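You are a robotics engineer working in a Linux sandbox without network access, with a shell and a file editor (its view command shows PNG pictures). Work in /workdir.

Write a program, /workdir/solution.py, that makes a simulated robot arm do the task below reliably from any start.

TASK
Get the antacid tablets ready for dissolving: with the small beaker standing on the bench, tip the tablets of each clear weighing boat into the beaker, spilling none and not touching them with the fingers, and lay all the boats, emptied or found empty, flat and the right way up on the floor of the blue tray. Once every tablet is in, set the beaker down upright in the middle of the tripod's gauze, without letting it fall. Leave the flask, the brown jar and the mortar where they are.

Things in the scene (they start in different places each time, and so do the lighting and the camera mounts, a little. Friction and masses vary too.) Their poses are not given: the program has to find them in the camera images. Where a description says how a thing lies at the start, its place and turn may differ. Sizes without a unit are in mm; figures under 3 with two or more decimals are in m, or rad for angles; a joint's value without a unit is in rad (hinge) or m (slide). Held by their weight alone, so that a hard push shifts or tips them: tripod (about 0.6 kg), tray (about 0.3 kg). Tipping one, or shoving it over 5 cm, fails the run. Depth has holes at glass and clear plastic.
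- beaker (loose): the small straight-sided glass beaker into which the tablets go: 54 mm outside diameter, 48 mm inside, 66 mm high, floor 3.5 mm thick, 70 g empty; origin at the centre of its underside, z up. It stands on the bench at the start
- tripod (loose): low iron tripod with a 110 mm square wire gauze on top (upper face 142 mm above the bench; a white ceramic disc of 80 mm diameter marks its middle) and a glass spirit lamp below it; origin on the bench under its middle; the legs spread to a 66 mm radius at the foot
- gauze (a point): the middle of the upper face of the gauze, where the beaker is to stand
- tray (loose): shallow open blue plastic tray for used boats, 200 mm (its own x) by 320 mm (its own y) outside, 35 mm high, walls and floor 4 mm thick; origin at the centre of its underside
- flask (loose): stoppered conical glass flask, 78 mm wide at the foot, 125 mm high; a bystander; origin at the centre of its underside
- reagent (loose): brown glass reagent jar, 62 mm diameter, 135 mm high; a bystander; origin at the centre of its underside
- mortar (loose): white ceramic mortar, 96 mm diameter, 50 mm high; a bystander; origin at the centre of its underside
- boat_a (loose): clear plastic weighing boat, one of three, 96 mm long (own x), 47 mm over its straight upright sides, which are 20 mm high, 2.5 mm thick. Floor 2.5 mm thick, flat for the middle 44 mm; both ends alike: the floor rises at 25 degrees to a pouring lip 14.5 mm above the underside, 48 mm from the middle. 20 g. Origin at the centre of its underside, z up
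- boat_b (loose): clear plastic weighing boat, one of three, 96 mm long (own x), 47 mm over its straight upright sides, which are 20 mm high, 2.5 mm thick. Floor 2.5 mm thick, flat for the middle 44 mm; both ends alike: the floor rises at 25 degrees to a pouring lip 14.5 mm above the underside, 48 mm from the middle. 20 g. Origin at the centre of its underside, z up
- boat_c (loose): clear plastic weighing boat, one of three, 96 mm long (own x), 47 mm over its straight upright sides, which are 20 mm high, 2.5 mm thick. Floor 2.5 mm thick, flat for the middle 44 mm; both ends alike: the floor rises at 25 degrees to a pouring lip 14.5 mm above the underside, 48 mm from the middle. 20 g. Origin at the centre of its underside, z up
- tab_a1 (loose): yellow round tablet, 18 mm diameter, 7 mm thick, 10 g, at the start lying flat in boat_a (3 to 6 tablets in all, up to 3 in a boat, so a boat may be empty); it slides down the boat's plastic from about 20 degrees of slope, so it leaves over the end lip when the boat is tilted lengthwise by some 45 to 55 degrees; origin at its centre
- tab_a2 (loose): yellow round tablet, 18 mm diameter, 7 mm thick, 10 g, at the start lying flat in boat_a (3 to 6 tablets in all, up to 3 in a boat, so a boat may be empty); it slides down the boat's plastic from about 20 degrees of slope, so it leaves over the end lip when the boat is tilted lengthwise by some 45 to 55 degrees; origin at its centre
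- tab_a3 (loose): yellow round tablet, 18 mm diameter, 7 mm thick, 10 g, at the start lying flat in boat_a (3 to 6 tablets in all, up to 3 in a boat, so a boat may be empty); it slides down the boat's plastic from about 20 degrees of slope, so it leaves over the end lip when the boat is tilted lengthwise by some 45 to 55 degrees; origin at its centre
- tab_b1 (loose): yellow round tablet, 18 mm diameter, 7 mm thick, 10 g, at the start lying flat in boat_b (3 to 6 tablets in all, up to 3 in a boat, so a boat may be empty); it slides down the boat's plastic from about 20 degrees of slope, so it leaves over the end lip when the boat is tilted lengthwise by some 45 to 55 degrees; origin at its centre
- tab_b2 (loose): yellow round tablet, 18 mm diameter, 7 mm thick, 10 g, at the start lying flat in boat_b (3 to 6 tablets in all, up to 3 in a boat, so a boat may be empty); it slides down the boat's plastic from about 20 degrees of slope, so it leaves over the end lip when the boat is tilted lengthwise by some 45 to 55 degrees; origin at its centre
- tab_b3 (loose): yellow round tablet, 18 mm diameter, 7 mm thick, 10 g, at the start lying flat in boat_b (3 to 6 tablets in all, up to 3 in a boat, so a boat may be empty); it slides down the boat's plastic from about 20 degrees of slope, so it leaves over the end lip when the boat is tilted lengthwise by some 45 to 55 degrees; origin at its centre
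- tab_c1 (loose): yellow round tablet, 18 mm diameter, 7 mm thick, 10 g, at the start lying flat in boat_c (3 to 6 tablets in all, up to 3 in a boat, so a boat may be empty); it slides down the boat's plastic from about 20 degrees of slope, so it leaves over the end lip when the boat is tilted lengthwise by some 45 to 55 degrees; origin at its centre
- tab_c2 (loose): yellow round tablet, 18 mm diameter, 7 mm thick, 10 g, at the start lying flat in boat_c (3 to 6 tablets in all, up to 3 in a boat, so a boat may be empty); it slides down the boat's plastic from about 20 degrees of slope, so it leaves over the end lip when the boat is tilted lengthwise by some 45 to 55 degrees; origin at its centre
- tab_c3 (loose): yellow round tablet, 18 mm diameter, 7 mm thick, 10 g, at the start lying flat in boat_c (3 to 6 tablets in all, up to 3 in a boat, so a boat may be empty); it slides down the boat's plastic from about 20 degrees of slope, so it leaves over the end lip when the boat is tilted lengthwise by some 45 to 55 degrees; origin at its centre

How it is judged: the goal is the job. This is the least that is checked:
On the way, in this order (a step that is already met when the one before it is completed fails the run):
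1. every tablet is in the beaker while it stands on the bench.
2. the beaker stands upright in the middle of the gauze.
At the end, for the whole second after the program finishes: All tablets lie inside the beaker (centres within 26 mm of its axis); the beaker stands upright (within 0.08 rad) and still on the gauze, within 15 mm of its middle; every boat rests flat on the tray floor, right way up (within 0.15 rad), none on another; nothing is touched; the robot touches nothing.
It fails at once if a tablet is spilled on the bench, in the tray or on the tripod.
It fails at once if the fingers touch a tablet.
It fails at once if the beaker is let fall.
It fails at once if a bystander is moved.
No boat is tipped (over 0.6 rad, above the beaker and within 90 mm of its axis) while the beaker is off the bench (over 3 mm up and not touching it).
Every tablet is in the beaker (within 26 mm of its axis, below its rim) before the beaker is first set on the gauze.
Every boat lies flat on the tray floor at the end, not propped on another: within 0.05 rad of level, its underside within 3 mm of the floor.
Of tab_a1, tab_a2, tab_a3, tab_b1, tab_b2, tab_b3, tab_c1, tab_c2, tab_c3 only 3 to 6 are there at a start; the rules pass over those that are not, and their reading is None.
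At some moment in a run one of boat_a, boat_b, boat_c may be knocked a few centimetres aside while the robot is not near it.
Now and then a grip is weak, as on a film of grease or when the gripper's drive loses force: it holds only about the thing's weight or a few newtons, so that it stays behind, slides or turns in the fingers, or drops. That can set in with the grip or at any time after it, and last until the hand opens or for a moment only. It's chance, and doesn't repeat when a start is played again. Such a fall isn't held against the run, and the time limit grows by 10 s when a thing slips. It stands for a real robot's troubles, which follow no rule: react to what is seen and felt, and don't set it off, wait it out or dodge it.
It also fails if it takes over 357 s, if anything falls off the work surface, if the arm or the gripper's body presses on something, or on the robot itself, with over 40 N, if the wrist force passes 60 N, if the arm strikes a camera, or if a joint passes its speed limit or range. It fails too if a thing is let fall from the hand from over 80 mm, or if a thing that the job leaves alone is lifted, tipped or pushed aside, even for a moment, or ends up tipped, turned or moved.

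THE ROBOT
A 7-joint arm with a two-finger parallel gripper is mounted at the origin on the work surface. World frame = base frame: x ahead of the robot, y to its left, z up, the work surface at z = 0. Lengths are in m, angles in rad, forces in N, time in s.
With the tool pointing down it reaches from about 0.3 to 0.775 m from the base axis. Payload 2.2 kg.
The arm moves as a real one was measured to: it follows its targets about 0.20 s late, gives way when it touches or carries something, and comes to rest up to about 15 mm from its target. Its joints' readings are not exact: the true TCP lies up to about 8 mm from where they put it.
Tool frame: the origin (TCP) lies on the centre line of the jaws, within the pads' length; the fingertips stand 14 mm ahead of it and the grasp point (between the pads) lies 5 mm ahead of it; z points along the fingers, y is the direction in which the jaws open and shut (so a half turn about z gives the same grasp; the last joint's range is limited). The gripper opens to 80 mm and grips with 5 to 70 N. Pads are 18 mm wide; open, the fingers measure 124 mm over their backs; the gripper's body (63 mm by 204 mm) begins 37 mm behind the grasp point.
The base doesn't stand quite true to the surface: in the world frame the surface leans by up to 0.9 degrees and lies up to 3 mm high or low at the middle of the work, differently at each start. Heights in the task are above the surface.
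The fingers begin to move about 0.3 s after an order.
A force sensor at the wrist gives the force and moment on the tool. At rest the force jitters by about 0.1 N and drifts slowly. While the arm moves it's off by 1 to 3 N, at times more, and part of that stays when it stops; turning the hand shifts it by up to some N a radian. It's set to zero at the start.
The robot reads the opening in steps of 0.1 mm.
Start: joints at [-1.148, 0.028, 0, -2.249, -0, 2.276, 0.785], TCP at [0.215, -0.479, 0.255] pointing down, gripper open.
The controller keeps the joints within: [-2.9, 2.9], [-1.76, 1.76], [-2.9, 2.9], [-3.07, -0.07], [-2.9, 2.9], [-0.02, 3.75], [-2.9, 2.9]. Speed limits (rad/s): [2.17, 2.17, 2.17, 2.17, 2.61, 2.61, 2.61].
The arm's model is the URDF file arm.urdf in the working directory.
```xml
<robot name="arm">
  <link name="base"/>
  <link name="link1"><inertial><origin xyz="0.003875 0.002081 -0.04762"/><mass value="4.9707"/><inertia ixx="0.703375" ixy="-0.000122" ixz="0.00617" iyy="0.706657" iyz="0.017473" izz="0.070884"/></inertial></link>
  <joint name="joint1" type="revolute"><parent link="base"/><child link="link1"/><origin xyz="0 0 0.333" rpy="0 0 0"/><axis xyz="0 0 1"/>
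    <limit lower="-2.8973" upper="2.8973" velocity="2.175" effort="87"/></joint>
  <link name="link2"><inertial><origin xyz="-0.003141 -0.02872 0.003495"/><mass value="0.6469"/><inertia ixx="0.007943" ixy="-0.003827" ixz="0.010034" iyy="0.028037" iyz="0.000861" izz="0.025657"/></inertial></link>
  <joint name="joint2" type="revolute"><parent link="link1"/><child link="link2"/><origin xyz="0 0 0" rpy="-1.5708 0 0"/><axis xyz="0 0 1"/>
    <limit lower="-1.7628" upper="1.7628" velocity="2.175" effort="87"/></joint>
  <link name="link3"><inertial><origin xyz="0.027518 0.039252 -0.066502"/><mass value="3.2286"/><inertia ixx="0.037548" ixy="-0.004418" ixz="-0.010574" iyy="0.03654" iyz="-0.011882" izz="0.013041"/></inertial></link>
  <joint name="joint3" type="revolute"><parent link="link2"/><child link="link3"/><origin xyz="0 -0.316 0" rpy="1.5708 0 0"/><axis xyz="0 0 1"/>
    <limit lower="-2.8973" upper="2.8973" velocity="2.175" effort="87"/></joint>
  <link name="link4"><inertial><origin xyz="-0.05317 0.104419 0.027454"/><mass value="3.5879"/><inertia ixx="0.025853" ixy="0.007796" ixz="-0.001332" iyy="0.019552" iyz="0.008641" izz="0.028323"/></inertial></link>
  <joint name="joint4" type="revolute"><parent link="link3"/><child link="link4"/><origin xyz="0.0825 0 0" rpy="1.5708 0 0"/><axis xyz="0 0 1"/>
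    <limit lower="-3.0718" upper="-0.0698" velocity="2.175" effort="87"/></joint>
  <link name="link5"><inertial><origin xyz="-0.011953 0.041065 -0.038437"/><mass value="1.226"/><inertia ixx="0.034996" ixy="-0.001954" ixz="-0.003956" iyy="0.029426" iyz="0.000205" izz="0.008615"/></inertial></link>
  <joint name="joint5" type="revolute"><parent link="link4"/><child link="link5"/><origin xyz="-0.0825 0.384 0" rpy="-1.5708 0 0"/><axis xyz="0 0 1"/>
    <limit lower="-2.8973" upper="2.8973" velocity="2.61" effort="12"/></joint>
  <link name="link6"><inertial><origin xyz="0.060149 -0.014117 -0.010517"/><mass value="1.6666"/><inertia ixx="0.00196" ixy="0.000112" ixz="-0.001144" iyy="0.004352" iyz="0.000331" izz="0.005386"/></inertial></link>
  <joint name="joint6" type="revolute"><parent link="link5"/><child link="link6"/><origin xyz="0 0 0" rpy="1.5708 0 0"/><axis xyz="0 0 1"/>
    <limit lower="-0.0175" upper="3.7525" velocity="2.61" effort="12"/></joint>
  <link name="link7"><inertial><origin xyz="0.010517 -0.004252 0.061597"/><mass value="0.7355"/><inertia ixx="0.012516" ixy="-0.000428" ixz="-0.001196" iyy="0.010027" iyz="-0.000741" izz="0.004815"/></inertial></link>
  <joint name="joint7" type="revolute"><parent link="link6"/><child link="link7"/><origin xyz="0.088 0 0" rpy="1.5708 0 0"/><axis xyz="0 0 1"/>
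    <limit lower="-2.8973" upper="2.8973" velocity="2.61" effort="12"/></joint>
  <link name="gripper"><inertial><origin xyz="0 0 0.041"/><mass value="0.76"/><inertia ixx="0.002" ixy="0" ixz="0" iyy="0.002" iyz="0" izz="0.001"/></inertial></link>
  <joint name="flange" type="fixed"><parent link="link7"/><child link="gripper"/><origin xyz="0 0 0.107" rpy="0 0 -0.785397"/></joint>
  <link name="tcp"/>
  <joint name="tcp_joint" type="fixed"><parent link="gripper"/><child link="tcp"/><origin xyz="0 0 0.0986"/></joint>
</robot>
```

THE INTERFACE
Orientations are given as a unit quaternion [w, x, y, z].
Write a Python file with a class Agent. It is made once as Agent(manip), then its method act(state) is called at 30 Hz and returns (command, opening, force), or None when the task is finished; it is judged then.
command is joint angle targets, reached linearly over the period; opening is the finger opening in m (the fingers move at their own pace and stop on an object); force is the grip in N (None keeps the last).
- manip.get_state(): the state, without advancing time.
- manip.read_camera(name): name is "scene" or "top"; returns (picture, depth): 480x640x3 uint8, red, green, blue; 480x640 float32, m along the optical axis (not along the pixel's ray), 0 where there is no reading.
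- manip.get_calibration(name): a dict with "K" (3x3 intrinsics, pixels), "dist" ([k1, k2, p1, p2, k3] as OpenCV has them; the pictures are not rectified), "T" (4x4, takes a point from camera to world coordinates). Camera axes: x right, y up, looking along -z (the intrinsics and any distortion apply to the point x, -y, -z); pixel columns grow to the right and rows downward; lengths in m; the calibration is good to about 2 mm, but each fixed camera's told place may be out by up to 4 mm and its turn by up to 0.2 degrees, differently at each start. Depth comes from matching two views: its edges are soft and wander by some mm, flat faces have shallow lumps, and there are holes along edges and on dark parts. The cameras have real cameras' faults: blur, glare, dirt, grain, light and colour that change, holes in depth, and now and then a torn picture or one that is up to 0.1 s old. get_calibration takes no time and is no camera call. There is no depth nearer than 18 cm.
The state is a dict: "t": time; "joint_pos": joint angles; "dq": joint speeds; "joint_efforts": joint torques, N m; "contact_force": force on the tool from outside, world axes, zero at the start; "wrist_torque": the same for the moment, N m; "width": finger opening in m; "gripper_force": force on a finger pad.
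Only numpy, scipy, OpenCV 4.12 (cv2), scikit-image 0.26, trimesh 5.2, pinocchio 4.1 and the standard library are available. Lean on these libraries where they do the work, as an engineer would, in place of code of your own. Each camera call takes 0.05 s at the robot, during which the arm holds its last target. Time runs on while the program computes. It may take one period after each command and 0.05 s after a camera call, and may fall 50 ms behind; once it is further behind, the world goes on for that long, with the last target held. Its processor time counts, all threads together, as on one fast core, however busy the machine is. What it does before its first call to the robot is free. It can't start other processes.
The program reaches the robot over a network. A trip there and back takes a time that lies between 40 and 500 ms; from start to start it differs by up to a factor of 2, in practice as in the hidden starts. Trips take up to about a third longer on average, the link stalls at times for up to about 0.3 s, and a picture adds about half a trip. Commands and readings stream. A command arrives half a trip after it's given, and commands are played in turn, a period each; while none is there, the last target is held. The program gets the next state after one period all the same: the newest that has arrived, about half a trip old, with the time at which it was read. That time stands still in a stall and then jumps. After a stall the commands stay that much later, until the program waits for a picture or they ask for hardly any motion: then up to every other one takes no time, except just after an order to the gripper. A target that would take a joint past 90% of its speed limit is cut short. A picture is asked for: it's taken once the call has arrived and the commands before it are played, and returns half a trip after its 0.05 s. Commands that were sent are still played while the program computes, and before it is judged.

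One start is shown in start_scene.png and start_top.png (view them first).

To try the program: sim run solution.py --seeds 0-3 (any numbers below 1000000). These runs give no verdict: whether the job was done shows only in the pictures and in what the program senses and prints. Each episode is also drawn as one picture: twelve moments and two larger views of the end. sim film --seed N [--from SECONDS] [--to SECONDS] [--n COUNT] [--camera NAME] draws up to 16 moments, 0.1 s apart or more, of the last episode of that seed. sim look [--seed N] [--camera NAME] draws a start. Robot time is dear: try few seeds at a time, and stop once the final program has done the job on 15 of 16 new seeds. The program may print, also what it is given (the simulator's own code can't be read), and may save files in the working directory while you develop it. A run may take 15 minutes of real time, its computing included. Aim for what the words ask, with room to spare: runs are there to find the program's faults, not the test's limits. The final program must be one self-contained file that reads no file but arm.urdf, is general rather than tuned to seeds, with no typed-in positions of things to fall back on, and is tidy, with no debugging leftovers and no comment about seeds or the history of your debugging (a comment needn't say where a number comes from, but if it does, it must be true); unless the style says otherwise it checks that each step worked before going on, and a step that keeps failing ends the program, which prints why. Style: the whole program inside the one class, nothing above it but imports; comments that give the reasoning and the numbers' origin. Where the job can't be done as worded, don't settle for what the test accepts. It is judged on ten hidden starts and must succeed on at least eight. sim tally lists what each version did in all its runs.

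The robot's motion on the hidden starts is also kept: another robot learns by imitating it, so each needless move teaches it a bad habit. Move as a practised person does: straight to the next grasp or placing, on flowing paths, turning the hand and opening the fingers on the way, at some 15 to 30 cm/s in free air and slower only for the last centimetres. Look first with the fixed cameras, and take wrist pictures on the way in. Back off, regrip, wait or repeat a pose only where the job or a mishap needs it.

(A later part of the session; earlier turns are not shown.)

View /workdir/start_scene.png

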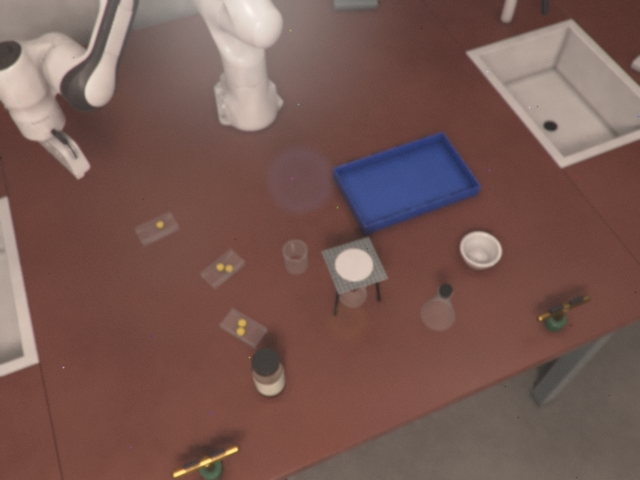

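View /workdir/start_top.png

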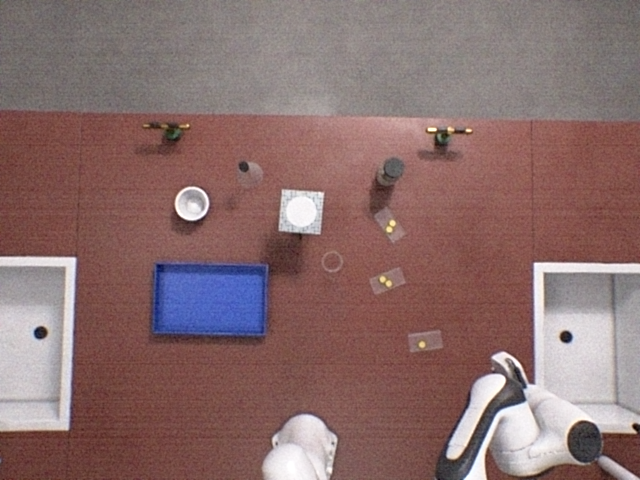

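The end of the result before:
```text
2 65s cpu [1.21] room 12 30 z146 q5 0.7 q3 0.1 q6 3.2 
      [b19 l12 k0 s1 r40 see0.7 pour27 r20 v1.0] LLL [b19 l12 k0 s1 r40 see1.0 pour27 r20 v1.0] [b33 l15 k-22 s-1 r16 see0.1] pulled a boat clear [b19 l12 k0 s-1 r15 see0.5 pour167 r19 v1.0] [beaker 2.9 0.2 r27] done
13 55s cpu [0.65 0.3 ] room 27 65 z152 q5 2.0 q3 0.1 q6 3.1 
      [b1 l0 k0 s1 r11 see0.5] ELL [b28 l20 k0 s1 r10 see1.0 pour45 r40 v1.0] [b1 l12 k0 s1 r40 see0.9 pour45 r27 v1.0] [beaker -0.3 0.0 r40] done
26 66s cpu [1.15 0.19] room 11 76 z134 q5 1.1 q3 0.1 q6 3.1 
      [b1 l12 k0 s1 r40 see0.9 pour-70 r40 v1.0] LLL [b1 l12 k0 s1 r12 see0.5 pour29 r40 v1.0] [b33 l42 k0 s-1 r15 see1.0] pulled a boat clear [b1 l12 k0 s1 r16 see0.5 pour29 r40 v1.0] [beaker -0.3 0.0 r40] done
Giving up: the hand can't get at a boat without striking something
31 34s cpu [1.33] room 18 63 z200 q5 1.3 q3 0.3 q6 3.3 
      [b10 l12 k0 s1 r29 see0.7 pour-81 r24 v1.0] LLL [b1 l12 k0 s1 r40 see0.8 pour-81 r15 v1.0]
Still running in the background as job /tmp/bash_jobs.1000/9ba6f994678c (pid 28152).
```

```bash
cd /workdir; kill -- -$(cat /tmp/bash_jobs.1000/9ba6f994678c/pid); wc -l dev/fz?.txt; cat dev/fz?.txt | grep -c " ok "; cat dev/fz?.txt | grep -v " ok " | cut -c1-450
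```

```text
  2 dev/fz0.txt
  2 dev/fz1.txt
  2 dev/fz2.txt
  2 dev/fz3.txt
  8 total
0
/workdir/solution.py:158: RuntimeWarning: invalid value encountered in divide
  r = foot + (top - foot) * z / height
/workdir/solution.py:158: RuntimeWarning: invalid value encountered in divide
  r = foot + (top - foot) * z / height
/workdir/solution.py:158: RuntimeWarning: invalid value encountered in divide
  r = foot + (top - foot) * z / height
/workdir/solution.py:158: RuntimeWarning: invalid value encountered in divide
  r = foot + (top - foot) * z / height
```

```bash
cd /workdir; sed -i 's/\.062,\.062,0)/.062,.062,.001)/; s/\.03,\.03,0)/.03,.03,.001)/; s/rr,rr,0)/rr,rr,.001)/; s/for j in range(i+1,9))/for j in range(i+1,9) if (i,j)[0]!=2 or j<6 or True)/' dev/fuzz.py; sed -i "s/    def get_calibration(s,n): return s.d\['cal'\]\[n\]/&\n    def get_state(s): return s.st/" dev/off.py
cat > dev/fz.sh <<'E'
cd /workdir; export OMP_NUM_THREADS=1; for k in 0 1 2 3; do timeout 900 python3 dev/fuzz.py $((k*50)) $((k*50+50)) > dev/fz$k.txt 2>&1 & done; wait; cat dev/fz?.txt | grep -c " ok "; cat dev/fz?.txt | grep -c pulled;  cat dev/fz?.txt | grep -v " ok " | cut -c1-450
E
time bash dev/fz.sh
```

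```text
187
28
Giving up: the hand can't get at a boat without striking something
1 BAD 24s cpu 1.2 room 39 8 99 q5 0.7 q3 0.1 [b1 l12 k0 s1 r40 see0.8 pour43 r40 v1.0] [b33 l42 k-22 s-1 r6 see1.0] pulled a boat clear
19 BAD 60s cpu 0.2 room 10 32 5 q5 0.9 q3 0.1 [b1 l12 k0 s1 r40 see0.7 pour51 r17 v1.0] [b1 l12 k0 s-1 r37 see0.5 pour131 r34 v1.0] [b1 l12 k0 s-1 r33 see0.7 pour131 r34 v1.0] the arm can't follow the path [b1 l20 k0 s-1 r15 see0.8 pour131 r40 v1.0] [beaker 2.9 0.0 r40] done
Giving up: no grasp takes the beaker to the gauze
21 BAD 47s cpu 0.1 room 23 39 63 q5 1.8 q3 0.3 [b1 l12 k0 s1 r40 see1.0 pour-13 r22 v1.0] [b1 l12 k0 s1 r34 see1.0 pour-33 r22 v1.0] [b1 l12 k0 s1 r40 see0.7 pour-53 r20 v1.0]
44 BAD 64s cpu 0.2 room 5 9 21 q5 2.3 q3 0.2 [b10 l12 k0 s1 r40 see0.5 pour41 r16 v1.0] [b28 l20 k0 s-1 r10 see1.0 pour141 r5 v1.0] [b28 l20 k0 s1 r15 see0.6 pour41 r40 v1.0] the arm can't follow the path [b28 l12 k0 s1 r9 see0.7 pour41 r33 v1.0] [beaker 1.6 0.0 r24] done
60 BAD 70s cpu 0.2 room 19 39 95 q5 0.9 q3 0.2 [b1 l12 k0 s1 r40 see0.9 pour-61 r40 v1.0] the arm can't follow the path [b1 l12 k0 s1 r40 see1.0 pour-61 r40 v1.0] [b1 l12 k0 s1 r40 see1.0 pour-61 r40 v1.0] [b1 l12 k0 s1 r40 see0.5 pour-61 r40 v1.0] [beaker -0.3 0.0 r40] done
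121 BAD 72s cpu 0.4 room 21 13 1 q5 1.2 q3 0.4 [b1 l12 k0 s1 r40 see0.6 pour26 r22 v1.0] [b1 l12 k0 s1 r40 see0.9 pour26 r22 v1.0] [b33 l30 k12 s1 r14 see1.0] pulled a boat clear [b19 l12 k0 s1 r16 see0.6 pour26 r39 v1.0] the arm can't follow the path [b10 l20 k0 s1 r14 see0.7 pour26 r40 v1.0] [beaker 3.1 0.0 r21] done
Giving up: no grasp takes the beaker to the gauze
126 BAD 47s cpu 0.2 room 20 39 111 q5 1.8 q3 0.2 [b1 l12 k0 s1 r38 see0.7 pour-33 r27 v1.0] [b1 l12 k0 s1 r28 see0.7 pour-53 r20 v1.0] [b1 l12 k0 s1 r40 see0.6 pour-53 r20 v1.0]
Giving up: there is nowhere to put the load down
128 BAD 15s cpu 0.4 room 39 39 141 q5 1.1 q3 0.1 [b33 l15 k-22 s-1 r13 see1.0] pulled a boat clear [b1 l12 k0 s1 r28 see0.9 pour-79 r17 v1.0] no free spot in the tray can be reached with this grasp
Giving up: no grasp takes the beaker to the gauze
152 BAD 52s cpu 0.3 room 11 37 63 q5 1.6 q3 0.4 [b1 l12 k0 s1 r40 see0.5 pour-52 r35 v1.0] [b1 l12 k0 s1 r12 see0.5 pour-52 r35 v1.0] [b1 l12 k0 s1 r40 see0.6 pour-32 r40 v1.0]
Giving up: no grasp takes the beaker to the gauze
156 BAD 65s cpu 0.3 room 15 14 56 q5 1.6 q3 0.2 [b28 l12 k0 s1 r14 see1.0 pour-53 r24 v1.0] [b24 l30 k-22 s-1 r16 see0.6] pulled a boat clear [b19 l12 k0 s1 r18 see0.9 pour-73 r19 v1.0] [b24 l30 k-12 s1 r15 see1.0] pulled a boat clear [b19 l20 k0 s1 r31 see0.8 pour-53 r23 v1.0]
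Giving up: the hand can't get at a boat without striking something
178 BAD 42s cpu 0.1 room 4 39 47 q5 1.3 q3 0.4 [b1 l12 k0 s1 r29 see0.9 pour-49 r40 v1.0] [b1 l12 k0 s1 r27 see0.6 pour-49 r40 v1.0] [b24 l30 k-22 s1 r6 see0.5] the arm can't follow the path
Giving up: the hand can't get at a boat without striking something
180 BAD 35s cpu 0.1 room 21 39 52 q5 1.8 q3 0.1 [b10 l12 k0 s-1 r40 see0.9 pour138 r22 v1.0] [b28 l12 k0 s1 r20 see1.0 pour-61 r18 v1.0]
Giving up: the hand can't get at a boat without striking something
196 BAD 34s cpu 0.3 room 21 39 108 q5 0.7 q3 0.1 [b1 l12 k0 s1 r40 see0.9 pour29 r40 v1.0] [b1 l12 k0 s1 r40 see0.7 pour29 r40 v1.0]

real	1m15.160s
user	4m38.345s
sys	0m1.193s
```

```bash
cd /workdir; cat > dev/draw.py <<'E'
import sys,cv2
src=open('dev/fuzz.py').read();exec(src[:src.index('for i in range(int(sys')])
ims=[]
for i in map(int,sys.argv[1:]):
    a=F(M(d));a.seed=i;a.survey();im=np.full((420,640,3),255,np.uint8)
    for p in a.obstacles(): cv2.circle(im,(int(340-p[1]*700),int(620-p[0]*700)),1,(0,0,200) if p[3]>0 else (0,0,0),-1)
    cv2.putText(im,str(i),(5,25),0,.8,(0,0,0),2);ims.append(im);print(i,a.beaker[:2,3],a.gauze[:2,3])
while len(ims)%3: ims.append(ims[0]*0)
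cv2.imwrite('pics/a.png',np.vstack([np.hstack(ims[k:k+3]) for k in range(0,len(ims),3)]))
E
python3 dev/draw.py 21 126 152 156 1 178 180 196 128
cat > dev/dbg.py <<'E'
import sys
src=open('dev/fuzz.py').read();k=src.index('for i in range(int(sys');exec(src[:k])
o=F.trajectory
def tr(s,legs):
    try: return o(s,legs)
    except s.Blocked:
        xs=s.between([s.x]+[x for x,_ in legs],.01);qs=s.solve(xs,s.q,-9)
        print('held',s.held is not None,np.array([s.x]+[x for x,_ in legs]))
        print('none' if qs is None else (qs.min(0),qs.max(0),s.arm_clearance(qs)));raise
F.trajectory=tr
for i in (19,44,60,121,178):
    sys.argv[1:]=[i,i+1];exec(src[k:])
E
OMP_NUM_THREADS=1 python3 dev/dbg.py | cut -c1-200
```

View /workdir/pics/a.png

```text
21 [0.52 0.14] [0.65 0.06]
126 [ 0.52 -0.15] [0.65 0.01]
152 [0.53 0.12] [ 0.67 -0.03]
156 [0.57 0.11] [0.62 0.  ]
1 [ 0.39 -0.07] [ 0.62 -0.12]
178 [0.53 0.08] [ 0.63 -0.16]
180 [0.43 0.01] [ 0.57 -0.04]
196 [ 0.41 -0.17] [0.62 0.06]
128 [ 0.43 -0.04] [ 0.61 -0.03]
Traceback (most recent call last):
  File "/workdir/dev/dbg.py", line 12, in <module>
    sys.argv[1:]=[i,i+1];exec(src[k:])
                         ~~~~^^^^^^^^^
  File "<string>", line 1
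    n(f'data/s{i}.pkl','rb'));a=A(M(d));a.out=[];st=dict(d['st']);a.w=.08;n=0;ts=[];Q=[];room=[1,1,1];zmax=0
                            ^
SyntaxError: unmatched ')'
```

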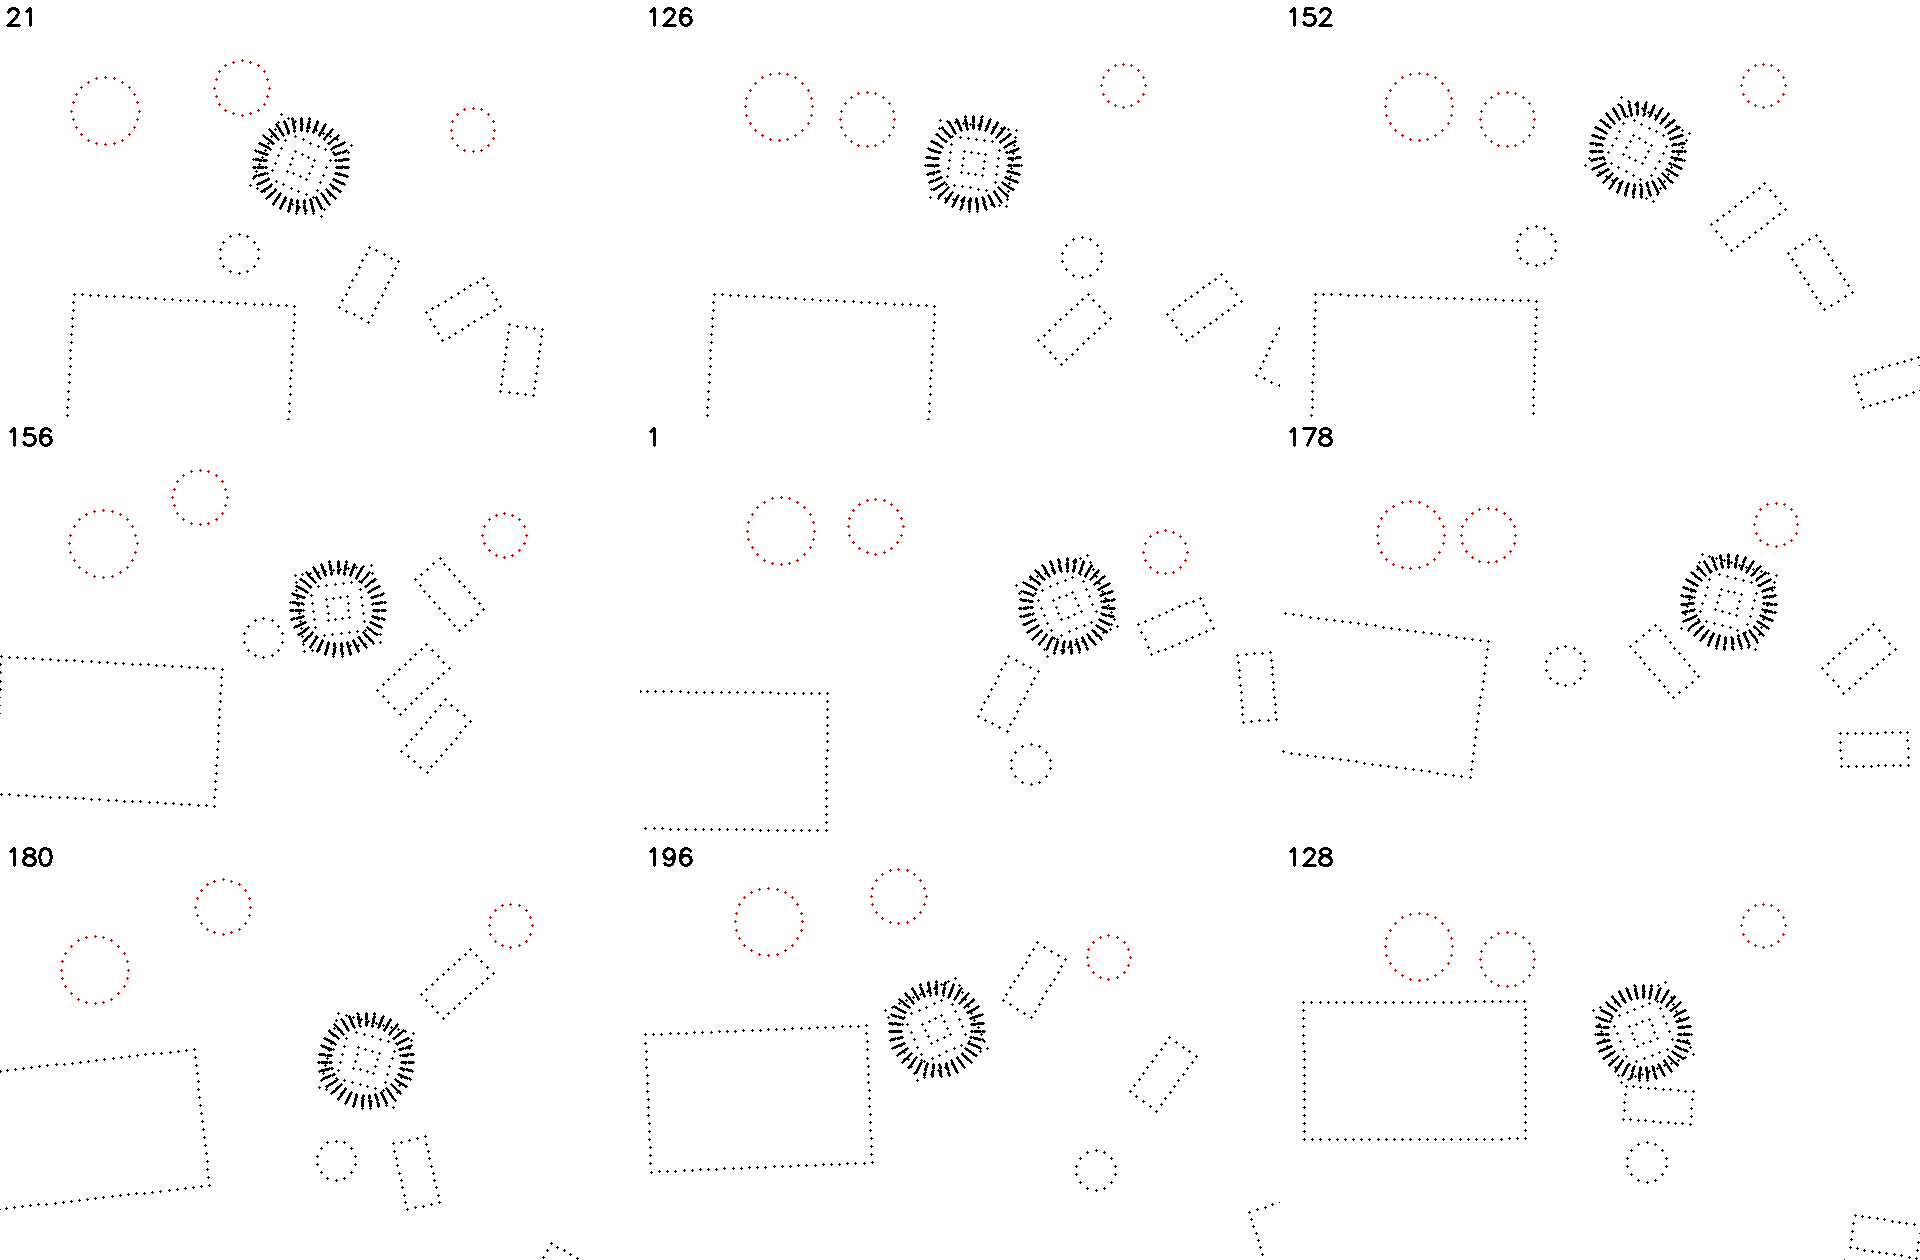

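```bash
cd /workdir; python3 - <<'E'
import sys;sys.path.insert(0,'dev');from ed import *
edit("""        low, high = self.model.lowerPositionLimit + margin, self.model.upperPositionLimit - margin
""","""        low = np.minimum(self.model.lowerPositionLimit + margin, q - 0.04)
        high = np.maximum(self.model.upperPositionLimit - margin, q + 0.04)
""",
"(12, 20) if boat.loaded else (0, 12, 20))","(0, 12, 20))",
"+ 50 * g.back + 0.012 * g.lean","+ 50 * g.back + 0.012 * g.lean\n            g.cost += 1.5 * (boat.loaded and g.lean == 0)",
"(0.024, 0.033), (15, 30, 42)","(0.012, 0.024, 0.033), (0, 15, 30, 42)",
"(0, 0.5, -0.5, 1.0, -1.0)","(0, 0.5, -0.5, 1.0, -1.0, 1.6, -1.6)")
E
sed -i "s/^src=open('dev\/fuzz.py').read();k=src.index('for i in range(int(sys');exec(src\[:k\])/S=open('dev\/fuzz.py').read();K=S.index('for i in range(int(sys');exec(S[:K])/; s/exec(src\[k:\])/exec(S[K:])/; s/(19,44,60,121,178)/list(map(int,sys.argv[1:]))/" dev/dbg.py; OMP_NUM_THREADS=1 python3 dev/dbg.py 19 44 60 121 178 1 21 156 180 196 128| cut -c1-300
```

```text
held False [[ 0.68 -0.09  0.08  2.36  0.21]
 [ 0.68 -0.09  0.08  2.36  0.21]
 [ 0.69 -0.1   0.04  2.36  0.21]
 [ 0.69 -0.1   0.02  2.36  0.21]
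 [ 0.69 -0.1  -0.    2.36  0.21]]
(array([-0.12,  0.68, -0.03, -1.8 , -0.26,  2.63, -1.5 ]), array([-0.1 ,  0.89, -0.03, -1.67, -0.23,  2.72, -1.48]), np.float64(-0.0037300617417828225))
19 BAD 60s cpu 0.2 room 10 32 5 q5 0.9 q3 0.1 [b1 l12 k0 s1 r40 see0.7 pour51 r17 v1.0] [b1 l12 k0 s-1 r37 see0.5 pour131 r34 v1.0] [b1 l12 k0 s-1 r33 see0.7 pour131 r34 v1.0] the arm can't follow the path [b1 l20 k0 s-1 r15 see0.8 pour131 r40 v1.0] [beaker 2.9 0.0 r40] done
Traceback (most recent call last):
  File "/workdir/dev/dbg.py", line 12, in <module>
    sys.argv[1:]=[i,i+1];exec(S[K:])
                         ~~~~^^^^^^^
  File "<string>", line 4, in <module>
  File "/workdir/solution.py", line 95, in act
    next(self.steps)
    ~~~~^^^^^^^^^^^^
  File "/workdir/solution.py", line 1565, in job
    yield from self.next_boat(waiting)
  File "/workdir/solution.py", line 1438, in next_boat
    yield from deal(boat, grasp)
  File "/workdir/solution.py", line 1425, in clear_boat
    if (yield from self.close_on_boat(boat, grasp, self.GRIP)):
        ^^^^^^^^^^^^^^^^^^^^^^^^^^^^^^^^^^^^^^^^^^^^^^^^^^^^^
  File "/workdir/solution.py", line 1345, in close_on_boat
    yield from self.fly_to(grasp.hover.x)
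  File "/workdir/solution.py", line 1327, in fly_to
    yield from self.move(self.flight(goal), self.open_when_clear)
  File "/workdir/solution.py", line 1018, in move
    path = self.trajectory(legs)
  File "/workdir/dev/dbg.py", line 5, in tr
    try: return o(s,legs)
                ~^^^^^^^^
TypeError: 'str' object is not callable
```

```bash
cd /workdir; sed -i 's/^o=F.trajectory/OT=F.trajectory/; s/return o(s,legs)/return OT(s,legs)/' dev/dbg.py; OMP_NUM_THREADS=1 python3 dev/dbg.py 44 60 121 178 1 21 156 180 196 128| cut -c1-300
```

```text
held False [[ 0.66 -0.16  0.08 -1.42 -0.35]
 [ 0.66 -0.16  0.08 -1.42 -0.35]
 [ 0.67 -0.18  0.04 -1.42 -0.35]
 [ 0.67 -0.18  0.02 -1.42 -0.35]
 [ 0.67 -0.18 -0.   -1.42 -0.35]]
(array([-0.18,  0.7 , -0.07, -1.74, -0.55,  2.5 ,  2.42]), array([-0.13,  0.9 , -0.06, -1.64, -0.49,  2.59,  2.46]), np.float64(-0.0001302783288104556))
44 BAD 64s cpu 0.1 room 5 9 21 q5 2.3 q3 0.2 [b10 l12 k0 s1 r40 see0.5 pour41 r16 v1.0] [b28 l20 k0 s-1 r10 see1.0 pour141 r5 v1.0] [b28 l20 k0 s1 r15 see0.6 pour41 r40 v1.0] the arm can't follow the path [b28 l12 k0 s1 r9 see0.7 pour41 r33 v1.0] [beaker 1.6 0.0 r24] done
held True [[ 0.24 -0.37  0.02  0.28 -0.21]
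 [ 0.24 -0.37  0.04  0.28 -0.21]
 [ 0.24 -0.37  0.09  0.28 -0.21]
 [ 0.28 -0.26  0.11 -0.06 -0.21]
 [ 0.34 -0.03  0.11 -0.74 -0.21]
 [ 0.37  0.08  0.1  -1.07 -0.21]]
(array([-1.01, -0.13, -0.  , -3.04, -0.71,  2.79, -1.27]), array([ 0.04,  0.43,  0.4 , -2.5 ,  0.86,  3.14,  2.66]), np.float64(0.16599788471453927))
60 BAD 70s cpu 0.2 room 19 39 95 q5 0.9 q3 0.2 [b1 l12 k0 s1 r40 see0.9 pour-61 r40 v1.0] the arm can't follow the path [b1 l12 k0 s1 r40 see1.0 pour-61 r40 v1.0] [b1 l12 k0 s1 r40 see1.0 pour-61 r40 v1.0] [b1 l12 k0 s1 r40 see0.5 pour-61 r40 v1.0] [beaker -0.3 0.0 r40] done
121 ok 66s cpu 0.3 room 21 15 15 q5 1.7 q3 0.2 [b1 l12 k0 s1 r40 see0.6 pour26 r22 v1.0] [b1 l12 k0 s1 r40 see0.9 pour26 r22 v1.0] [b24 l42 k12 s-1 r15 see1.0] pulled a boat clear [b1 l12 k0 s1 r24 see1.0 pour26 r22 v1.0] [beaker 0.0 0.0 r21] done
held False [[ 0.52 -0.08  0.02  0.31 -0.52]
 [ 0.45 -0.1   0.02  0.31 -0.52]]
(array([-0.4 ,  0.63, -0.11, -2.55, -0.93,  3.63,  0.83]), array([-0.31,  0.69, -0.1 , -2.34, -0.84,  3.73,  1.06]), np.float64(0.08991492724749506))
Giving up: the hand can't get at a boat without striking something
178 BAD 42s cpu 0.1 room 4 39 47 q5 1.3 q3 0.4 [b1 l12 k0 s1 r29 see0.9 pour-49 r40 v1.0] [b1 l12 k0 s1 r27 see0.6 pour-49 r40 v1.0] [b24 l30 k-22 s1 r6 see0.5] the arm can't follow the path
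Giving up: the hand can't get at a boat without striking something
1 BAD 40s cpu 1.9 room 31 8 46 q5 0.7 q3 0.1 [b1 l12 k0 s1 r40 see0.8 pour43 r40 v1.0] [b1 l0 k0 s1 r14 see0.7 pour23 r27 v1.0] [b33 l42 k-22 s-1 r6 see1.0] pulled a boat clear
21 ok 56s cpu 0.1 room 23 39 63 q5 1.8 q3 0.3 
156 ok 73s cpu 0.3 room 15 14 56 q5 1.6 q3 0.2 [b28 l12 k0 s1 r14 see1.0 pour-53 r24 v1.0] [b24 l30 k-22 s-1 r16 see0.6] pulled a boat clear [b19 l12 k0 s1 r18 see0.9 pour-73 r19 v1.0] [b24 l30 k-12 s1 r15 see1.0] pulled a boat clear [b19 l20 k0 s1 r31 see0.8 pour-53 r23 v1.0] [beaker -1.0 -0.2 r26]
180 ok 56s cpu 0.2 room 20 27 10 q5 1.1 q3 0.1 
196 ok 61s cpu 0.2 room 22 15 10 q5 0.7 q3 0.1 
128 ok 70s cpu 0.4 room 3 39 58 q5 1.1 q3 0.1 [b33 l15 k-22 s-1 r13 see1.0] pulled a boat clear [b1 l12 k0 s1 r28 see0.9 pour-79 r17 v1.0] [b1 l12 k0 s1 r40 see0.5 pour40 r31 v1.0] [b33 l42 k0 s1 r0 see1.0] pulled a boat clear [b19 l12 k0 s1 r15 see0.5 pour40 r40 v1.0] [beaker -0.3 0.0 r40] done
```

```bash
cd /workdir; python3 - <<'E'
import sys;sys.path.insert(0,'dev');from ed import *
edit("""        low = np.minimum(self.model.lowerPositionLimit + margin, q - 0.04)
        high = np.maximum(self.model.upperPositionLimit - margin, q + 0.04)
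""","""        # A joint that starts within the margin may stay there.
        low, high = self.model.lowerPositionLimit, self.model.upperPositionLimit
        low, high = np.clip(q - 0.02, low + 0.02, low + margin), np.clip(q + 0.02, high - margin, high - 0.02)
""","def solve(self, xs, q, margin=0.04):","def solve(self, xs, q, margin=0.02):",
"self.arm_clearance(qs[::-8]) < 0:","self.arm_clearance(qs[::-8]) < -0.012:",
"""            vias = [start + u * (goal - start) for u in (share, 1 - share)]
            for via in vias:
                via[2] = max(via[2], height)
""","""            vias = [start + u * (goal - start) for u in (share, 0.5, 1 - share)]
            for via in vias:
                via[2] = max(via[2], height)
                # Bow outwards rather than cut in so near the base that the elbow folds up.
                via[:2] *= max(1, min(0.42, np.hypot(*start[:2]), np.hypot(*goal[:2])) / np.hypot(*via[:2]))
""","self.model.lowerPositionLimit + 0.03, self.model.upperPositionLimit - 0.03)","self.model.lowerPositionLimit + 0.015, self.model.upperPositionLimit - 0.015)")
E
cat > dev/dbg2.py <<'E'
import sys
S=open('dev/fuzz.py').read();K=S.index('for i in range(int(sys');exec(S[:K])
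def diag(a):
    for boat in a.boats:
        if a.in_place(boat): continue
        print('boat',boat.T[:2,3],a.yaw_of(boat.T),a.x)
        for g in sorted(a.plain_grasps(boat,boat.T),key=lambda g:-g.room)[:5]:
            qs=a.reach_from_above(a.x,g.x,a.q);print(' plain',g.x,g.room,qs is not None, qs is not None and (a.hover_for(g.x,qs[-1],boat,a.obstacles(boat)),a.choose_pour(g,boat) is not None))
        G=a.boat_grasps(boat.T,(.024,.033,.04),(15,30,42,50),(0,-12,12,-22,22));r=a.clearance([g.x for g in G],a.obstacles(boat),.08)
        for k in np.argsort(-r)[:12]:
            g=G[k];qs=a.reach_from_above(a.x,g.x,a.q);ob=a.obstacles(boat);print(' pull',g.x,g.back,g.lean,g.skew,round(r[k]*1e3),'jar',a.clearance(g.x,ob[ob[:,3]>0],.08)*1e3,qs is not None,qs is not None and a.hover_for(g.x,qs[-1],boat,ob) is not None)
sys.argv[1:]=[1,2];exec(S[K:]);diag(a)
sys.argv[1:]=[31];S2=open('dev/off.py').read();exec(S2[S2.index('seeds='):]);diag(a)
E
OMP_NUM_THREADS=1 python3 dev/dbg2.py | cut -c1-300
```

```text
Giving up: the hand can't get at a boat without striking something
1 BAD 40s cpu 2.5 room 31 8 46 q5 0.7 q3 0.1 [b1 l12 k0 s1 r40 see0.8 pour43 r40 v1.0] [b1 l0 k0 s1 r14 see0.7 pour23 r27 v1.0] [b33 l42 k-22 s-1 r6 see1.0] pulled a boat clear
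boat [ 0.56 -0.35] 1.9791977520925217 [ 0.57 -0.38  0.02 -1.55  0.73]
 plain [ 0.57 -0.37  0.01  1.98 -0.35] 0.030624174 True (namespace(entry=array([ 0.58, -0.39,  0.08,  1.98, -0.35]), x=array([ 0.58, -0.39,  0.08,  1.98, -0.35]), seen=np.float64(0.5384615384615384), camera='top'), True)
 plain [ 0.57 -0.37  0.01 -1.16  0.35] 0.030624174 True (namespace(entry=array([ 0.58, -0.39,  0.08, -1.16,  0.35]), x=array([ 0.58, -0.39,  0.08, -1.16,  0.35]), seen=np.float64(0.5384615384615384), camera='top'), True)
 plain [ 0.57 -0.37  0.01  1.98 -0.21] 0.027436763 False False
 plain [ 0.57 -0.37  0.01 -1.16  0.21] 0.027436763 True (namespace(entry=array([ 0.57, -0.39,  0.08, -1.16,  0.21]), x=array([ 0.51, -0.39,  0.11, -1.16,  0.21]), seen=np.float64(0.9230769230769231), camera='scene'), True)
 plain [ 0.56 -0.36  0.01  1.98 -0.35] 0.026844323 True (namespace(entry=array([ 0.57, -0.39,  0.08,  1.98, -0.35]), x=array([ 0.57, -0.39,  0.08,  1.98, -0.35]), seen=np.float64(0.46153846153846156), camera='top'), True)
 pull [ 0.57 -0.37  0.01  1.6  -0.26] 0.024 15 -22 40 jar [40.] True True
 pull [ 0.57 -0.37  0.01  1.77 -0.52] 0.024 30 -12 40 jar [40.] True True
 pull [ 0.57 -0.37  0.01  1.77 -0.73] 0.024 42 -12 40 jar [40.] True False
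 pull [ 0.57 -0.37  0.01  1.6  -0.52] 0.024 30 -22 40 jar [40.] True True
 pull [ 0.57 -0.37  0.01  1.6  -0.73] 0.024 42 -22 40 jar [40.] True True
 pull [ 0.57 -0.37  0.01  1.98 -0.87] 0.024 50 0 40 jar [40.] False False
 pull [ 0.57 -0.37  0.01  1.6  -0.87] 0.024 50 -22 40 jar [40.] True True
 pull [ 0.57 -0.37  0.01  1.77 -0.87] 0.024 50 -12 40 jar [40.] False False
 pull [ 0.57 -0.38  0.01  1.77 -0.52] 0.033 30 -12 40 jar [40.] True True
 pull [ 0.57 -0.38  0.01  1.77 -0.73] 0.033 42 -12 40 jar [40.] False False
 pull [ 0.57 -0.38  0.01  1.98 -0.73] 0.033 42 0 40 jar [40.] False False
 pull [ 0.57 -0.38  0.01  1.6  -0.52] 0.033 30 -22 40 jar [40.] True True
Giving up: the hand can't get at a boat without striking something
31 34s cpu [1.05] room 18 63 z200 q5 0.9 q3 0.3 q6 3.3 
      [b10 l12 k0 s1 r29 see0.7 pour-81 r24 v1.0] LLL [b1 l12 k0 s1 r40 see0.8 pour-81 r15 v1.0]
boat [ 0.66 -0.22] 1.0780179479609846 [ 0.4   0.38  0.01 -0.01 -0.21]
 plain [ 0.64 -0.25  0.01  1.08 -0.35] -0.030539459 True (namespace(entry=array([ 0.61, -0.3 ,  0.04,  1.08, -0.35]), x=array([ 0.61, -0.3 ,  0.04,  1.08, -0.35]), seen=np.float64(0.6923076923076923), camera='top'), True)
 plain [ 0.64 -0.25  0.01 -2.06  0.35] -0.030539459 True (namespace(entry=array([ 0.61, -0.3 ,  0.04, -2.06,  0.35]), x=array([ 0.61, -0.3 ,  0.04, -2.06,  0.35]), seen=np.float64(0.6923076923076923), camera='top'), True)
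 plain [ 0.64 -0.25  0.01  1.08 -0.21] -0.030573282 True (namespace(entry=array([ 0.61, -0.3 ,  0.04,  1.08, -0.21]), x=array([ 0.61, -0.3 ,  0.04,  1.08, -0.21]), seen=np.float64(0.6153846153846154), camera='scene'), True)
 plain [ 0.64 -0.25  0.01 -2.06  0.21] -0.030573282 True (namespace(entry=array([ 0.61, -0.3 ,  0.04, -2.06,  0.21]), x=array([ 0.61, -0.3 ,  0.04, -2.06,  0.21]), seen=np.float64(0.6153846153846154), camera='scene'), True)
 plain [ 0.66 -0.22  0.01 -2.06 -0.  ] -0.03067594 True (namespace(entry=array([ 0.66, -0.22,  0.09, -2.06,  0.  ]), x=array([ 0.6 , -0.21,  0.12, -2.06,  0.  ]), seen=np.float64(0.5384615384615384), camera='scene'), True)
 pull [ 0.64 -0.26  0.01  1.46 -0.87] 0.04 50 22 -5 jar [7.61] True True
 pull [ 0.64 -0.26  0.01 -1.68  0.87] 0.04 50 22 -5 jar [7.61] True True
 pull [ 0.64 -0.26  0.01 -1.68  0.73] 0.04 42 22 -7 jar [2.46] True True
 pull [ 0.64 -0.26  0.01  1.46 -0.73] 0.04 42 22 -7 jar [2.46] True True
 pull [ 0.68 -0.19  0.01 -1.85 -0.73] 0.04 42 12 -7 jar [-4.81] False False
 pull [ 0.68 -0.19  0.01  1.29  0.73] 0.04 42 12 -7 jar [-4.81] True True
 pull [ 0.67 -0.19  0.01  1.29  0.87] 0.033 50 12 -8 jar [-3.79] True True
 pull [ 0.67 -0.19  0.01 -1.85 -0.87] 0.033 50 12 -8 jar [-3.79] False False
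 pull [ 0.68 -0.19  0.01  1.29  0.87] 0.04 50 12 -8 jar [0.65] True True
 pull [ 0.68 -0.19  0.01 -1.85 -0.87] 0.04 50 12 -8 jar [0.65] False False
 pull [ 0.64 -0.25  0.01  1.46 -0.87] 0.033 50 22 -9 jar [2.4] True True
 pull [ 0.64 -0.25  0.01 -1.68  0.87] 0.033 50 22 -9 jar [2.4] True True
```

```bash
cd /workdir; python3 - <<'E'
import sys;sys.path.insert(0,'dev');from ed import *
edit("(0.012, 0.024, 0.033), (0, 15, 30, 42)","(0.012, 0.024, 0.032, 0.039), (0, 15, 30, 42, 50)",
"+ 0.06 * abs(g.skew) + 20 * g.back + 0.2 * abs(g.x[3] - x[3])","+ 0.06 * abs(g.skew) + 0.2 * abs(g.x[3] - x[3])\n            g.cost += 1200 * g.back ** 2 + 0.0004 * g.lean ** 2",
"""        raise RuntimeError("the hand can't get at a boat without striking something")""",
"""        if np.allclose(self.x, self.home, atol=0.02):
            raise RuntimeError("the hand can't get at a boat without striking something")
        yield from self.fly_to(self.home)  # plans that fail from a cramped pose may work from there""")
E
OMP_NUM_THREADS=1 python3 dev/off.py 31 2 18 23 26 41; bash dev/fz.sh; cat dev/fz?.txt | awk '$2=="ok" && ($7<6 || $8<8 || $9<5 || $5>1.5)' | cut -c1-330
```

```text
31 75s cpu [0.76 0.17 2.27] room -7 27 z200 q5 1.1 q3 0.3 q6 3.3 
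      [b10 l12 k0 s1 r29 see0.7 pour-81 r24 v1.0] LLL [b1 l12 k0 s1 r40 see0.8 pour-81 r15 v1.0] [b39 l50 k22 s1 r-6 see0.9] pulled a boat clear [b10 l12 k0 s1 r29 see0.6 pour-81 r24 v1.0] [beaker 1.0 0.0 r40] done
2 65s cpu [1.06] room 12 30 z146 q5 0.7 q3 0.1 q6 3.2 
      [b19 l12 k0 s1 r40 see0.7 pour27 r20 v1.0] LLL [b19 l12 k0 s1 r40 see1.0 pour27 r20 v1.0] [b32 l15 k-22 s-1 r15 see0.1] pulled a boat clear [b19 l12 k0 s-1 r15 see0.5 pour167 r19 v1.0] [beaker 2.9 0.2 r27] done
18 66s cpu [0.95 0.19] room 11 23 z200 q5 1.1 q3 0.1 q6 3.1 
      [b10 l20 k0 s-1 r40 see0.9 pour133 r19 v1.0] LLL [b19 l12 k0 s-1 r40 see0.7 pour133 r19 v1.0] [b32 l30 k-22 s1 r16 see0.7] pulled a boat clear [b10 l12 k0 s-1 r13 see0.8 pour133 r10 v1.0] [beaker 2.1 0.4 r26] done
23 69s cpu [1.69 0.33 0.4 ] room 16 70 z230 q5 1.2 q3 1.7 q6 3.4 
      [b28 l12 k0 s1 r40 see0.7 pour26 r21 v1.0] LLL [b28 l12 k0 s1 r40 see1.0 pour26 r21 v1.0] [b12 l42 k-22 s-1 r16 see0.7] pulled a boat clear [b28 l12 k0 s1 r24 see0.9 pour26 r21 v1.0] [beaker -0.0 -0.4 r22] done
26 67s cpu [1.23 0.16] room 11 76 z140 q5 0.8 q3 1.2 q6 3.2 
      [b1 l12 k0 s1 r40 see0.9 pour-70 r40 v1.0] LLL [b1 l12 k0 s1 r12 see0.5 pour29 r40 v1.0] [b24 l30 k12 s1 r17 see1.0] pulled a boat clear [b1 l12 k0 s1 r15 see0.5 pour29 r40 v1.0] [beaker -0.3 0.0 r40] done
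41 63s cpu [0.68 0.36] room 14 57 z139 q5 0.7 q3 0.1 q6 3.1 
      [b1 l12 k0 s1 r40 see0.6 pour-44 r33 v1.0] LLL [b1 l12 k0 s-1 r40 see0.5 pour135 r33 v1.0] [b24 l42 k-22 s1 r14 see0.6] pulled a boat clear [b1 l12 k0 s1 r15 see1.0 pour-4 r31 v1.0] [beaker -0.5 0.0 r22] done
198
28
Giving up: steps keep failing
1 BAD 46s cpu 2.0 room 31 12 46 q5 0.7 q3 0.1 [b1 l12 k0 s1 r40 see0.8 pour43 r40 v1.0] [b1 l0 k0 s1 r14 see0.7 pour23 r27 v1.0] [b39 l42 k-22 s-1 r9 see1.0] pulled a boat clear the arm can't follow the path the arm can't follow the path the arm can't follow the path the arm can't follow the path the arm can't follow the path the arm can't follow the path the arm can't follow the path the arm can't follow the path the arm can't follow the path th
Giving up: steps keep failing
178 BAD 59s cpu 0.2 room 16 39 47 q5 2.8 q3 0.8 [b1 l12 k0 s1 r29 see0.9 pour-49 r40 v1.0] [b1 l12 k0 s1 r27 see0.6 pour-49 r40 v1.0] [b39 l30 k-22 s1 r17 see0.6] pulled a boat clear the arm can't follow the path the arm can't follow the path the arm can't follow the path the arm can't follow the path the arm can't follow the path the arm can't follow the path the arm can't follow the path the arm can't follow the path the arm can't follow the pa
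19 ok 58s cpu 0.2 room 18 32 -3 q5 0.7 q3 0.1 
34 ok 57s cpu 0.2 room 0 34 65 q5 0.7 q3 0.3 [b1 l12 k0 s1 r13 see0.5 pour-57 r40 v1.0] [b1 l12 k0 s1 r17 see0.7 pour-57 r40 v1.0] [b12 l15 k-22 s1 r1 see0.5] pulled a boat clear [b1 l0 k0 s1 r31 see0.5] [beaker -0.3 0.0 r40] done
40 ok 62s cpu 0.2 room 5 17 21 q5 1.7 q3 0.5 [b28 l20 k0 s1 r40 see1.0 pour38 r11 v1.0] [b28 l12 k0 s1 r40 see1.0 pour18 r4 v1.0] [b28 l20 k0 s-1 r20 see0.7 pour18 r10 v0.9] [beaker 2.4 -0.2 r20] done
44 ok 66s cpu 0.1 room 5 14 0 q5 2.3 q3 0.8 [b10 l12 k0 s1 r40 see0.5 pour41 r16 v1.0] [b28 l20 k0 s-1 r10 see1.0 pour141 r5 v1.0] [b28 l20 k0 s1 r15 see0.6 pour41 r40 v1.0] [beaker 1.6 0.0 r24] done
48 ok 62s cpu 0.1 room 12 12 4 q5 0.7 q3 0.1 [b1 l12 k0 s1 r40 see0.6 pour29 r40 v1.0] [b1 l12 k0 s1 r40 see0.7 pour-10 r40 v1.0] [b24 l30 k-12 s-1 r16 see0.8] pulled a boat clear [b1 l20 k0 s-1 r13 see0.4] [beaker -0.3 0.0 r40] done
96 ok 59s cpu 0.1 room 0 39 25 q5 0.8 q3 0.1 [b1 l12 k0 s1 r40 see0.8 pour-40 r35 v1.0] [b1 l0 k0 s1 r40 see0.9] [b12 l0 k-12 s-1 r2 see0.5] pulled a boat clear [b1 l12 k0 s1 r39 see0.6 pour39 r38 v1.0] [beaker -0.3 0.0 r40] done
111 ok 65s cpu 0.1 room 5 4 10 q5 0.9 q3 0.1 [b1 l12 k0 s-1 r40 see1.0 pour132 r40 v1.0] [b1 l12 k0 s-1 r40 see0.7 pour132 r40 v1.0] [b12 l0 k22 s1 r6 see0.4] pulled a boat clear [b10 l12 k0 s1 r19 see0.6 pour72 r27 v1.0] [beaker 2.6 0.0 r20] done
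144 ok 63s cpu 0.2 room 5 24 20 q5 0.7 q3 0.1 [b28 l12 k0 s1 r40 see1.0 pour47 r23 v1.0] [b28 l12 k0 s-1 r13 see0.5 pour167 r5 v1.0] [b19 l20 k0 s1 r40 see0.8 pour47 r23 v1.0] [beaker 0.8 -0.2 r20] done
149 ok 70s cpu 0.2 room -2 39 72 q5 2.7 q3 0.3 [b1 l12 k0 s1 r33 see0.5 pour-31 r40 v1.0] [b1 l12 k0 s1 r16 see0.5 pour28 r40 v1.0] [b39 l30 k-12 s-1 r-2 see1.0] pulled a boat clear [b1 l12 k0 s-1 r14 see0.9 pour168 r40 v1.0] [beaker 2.9 0.0 r40] done
153 ok 59s cpu 0.3 room 19 25 3 q5 1.0 q3 0.1
```

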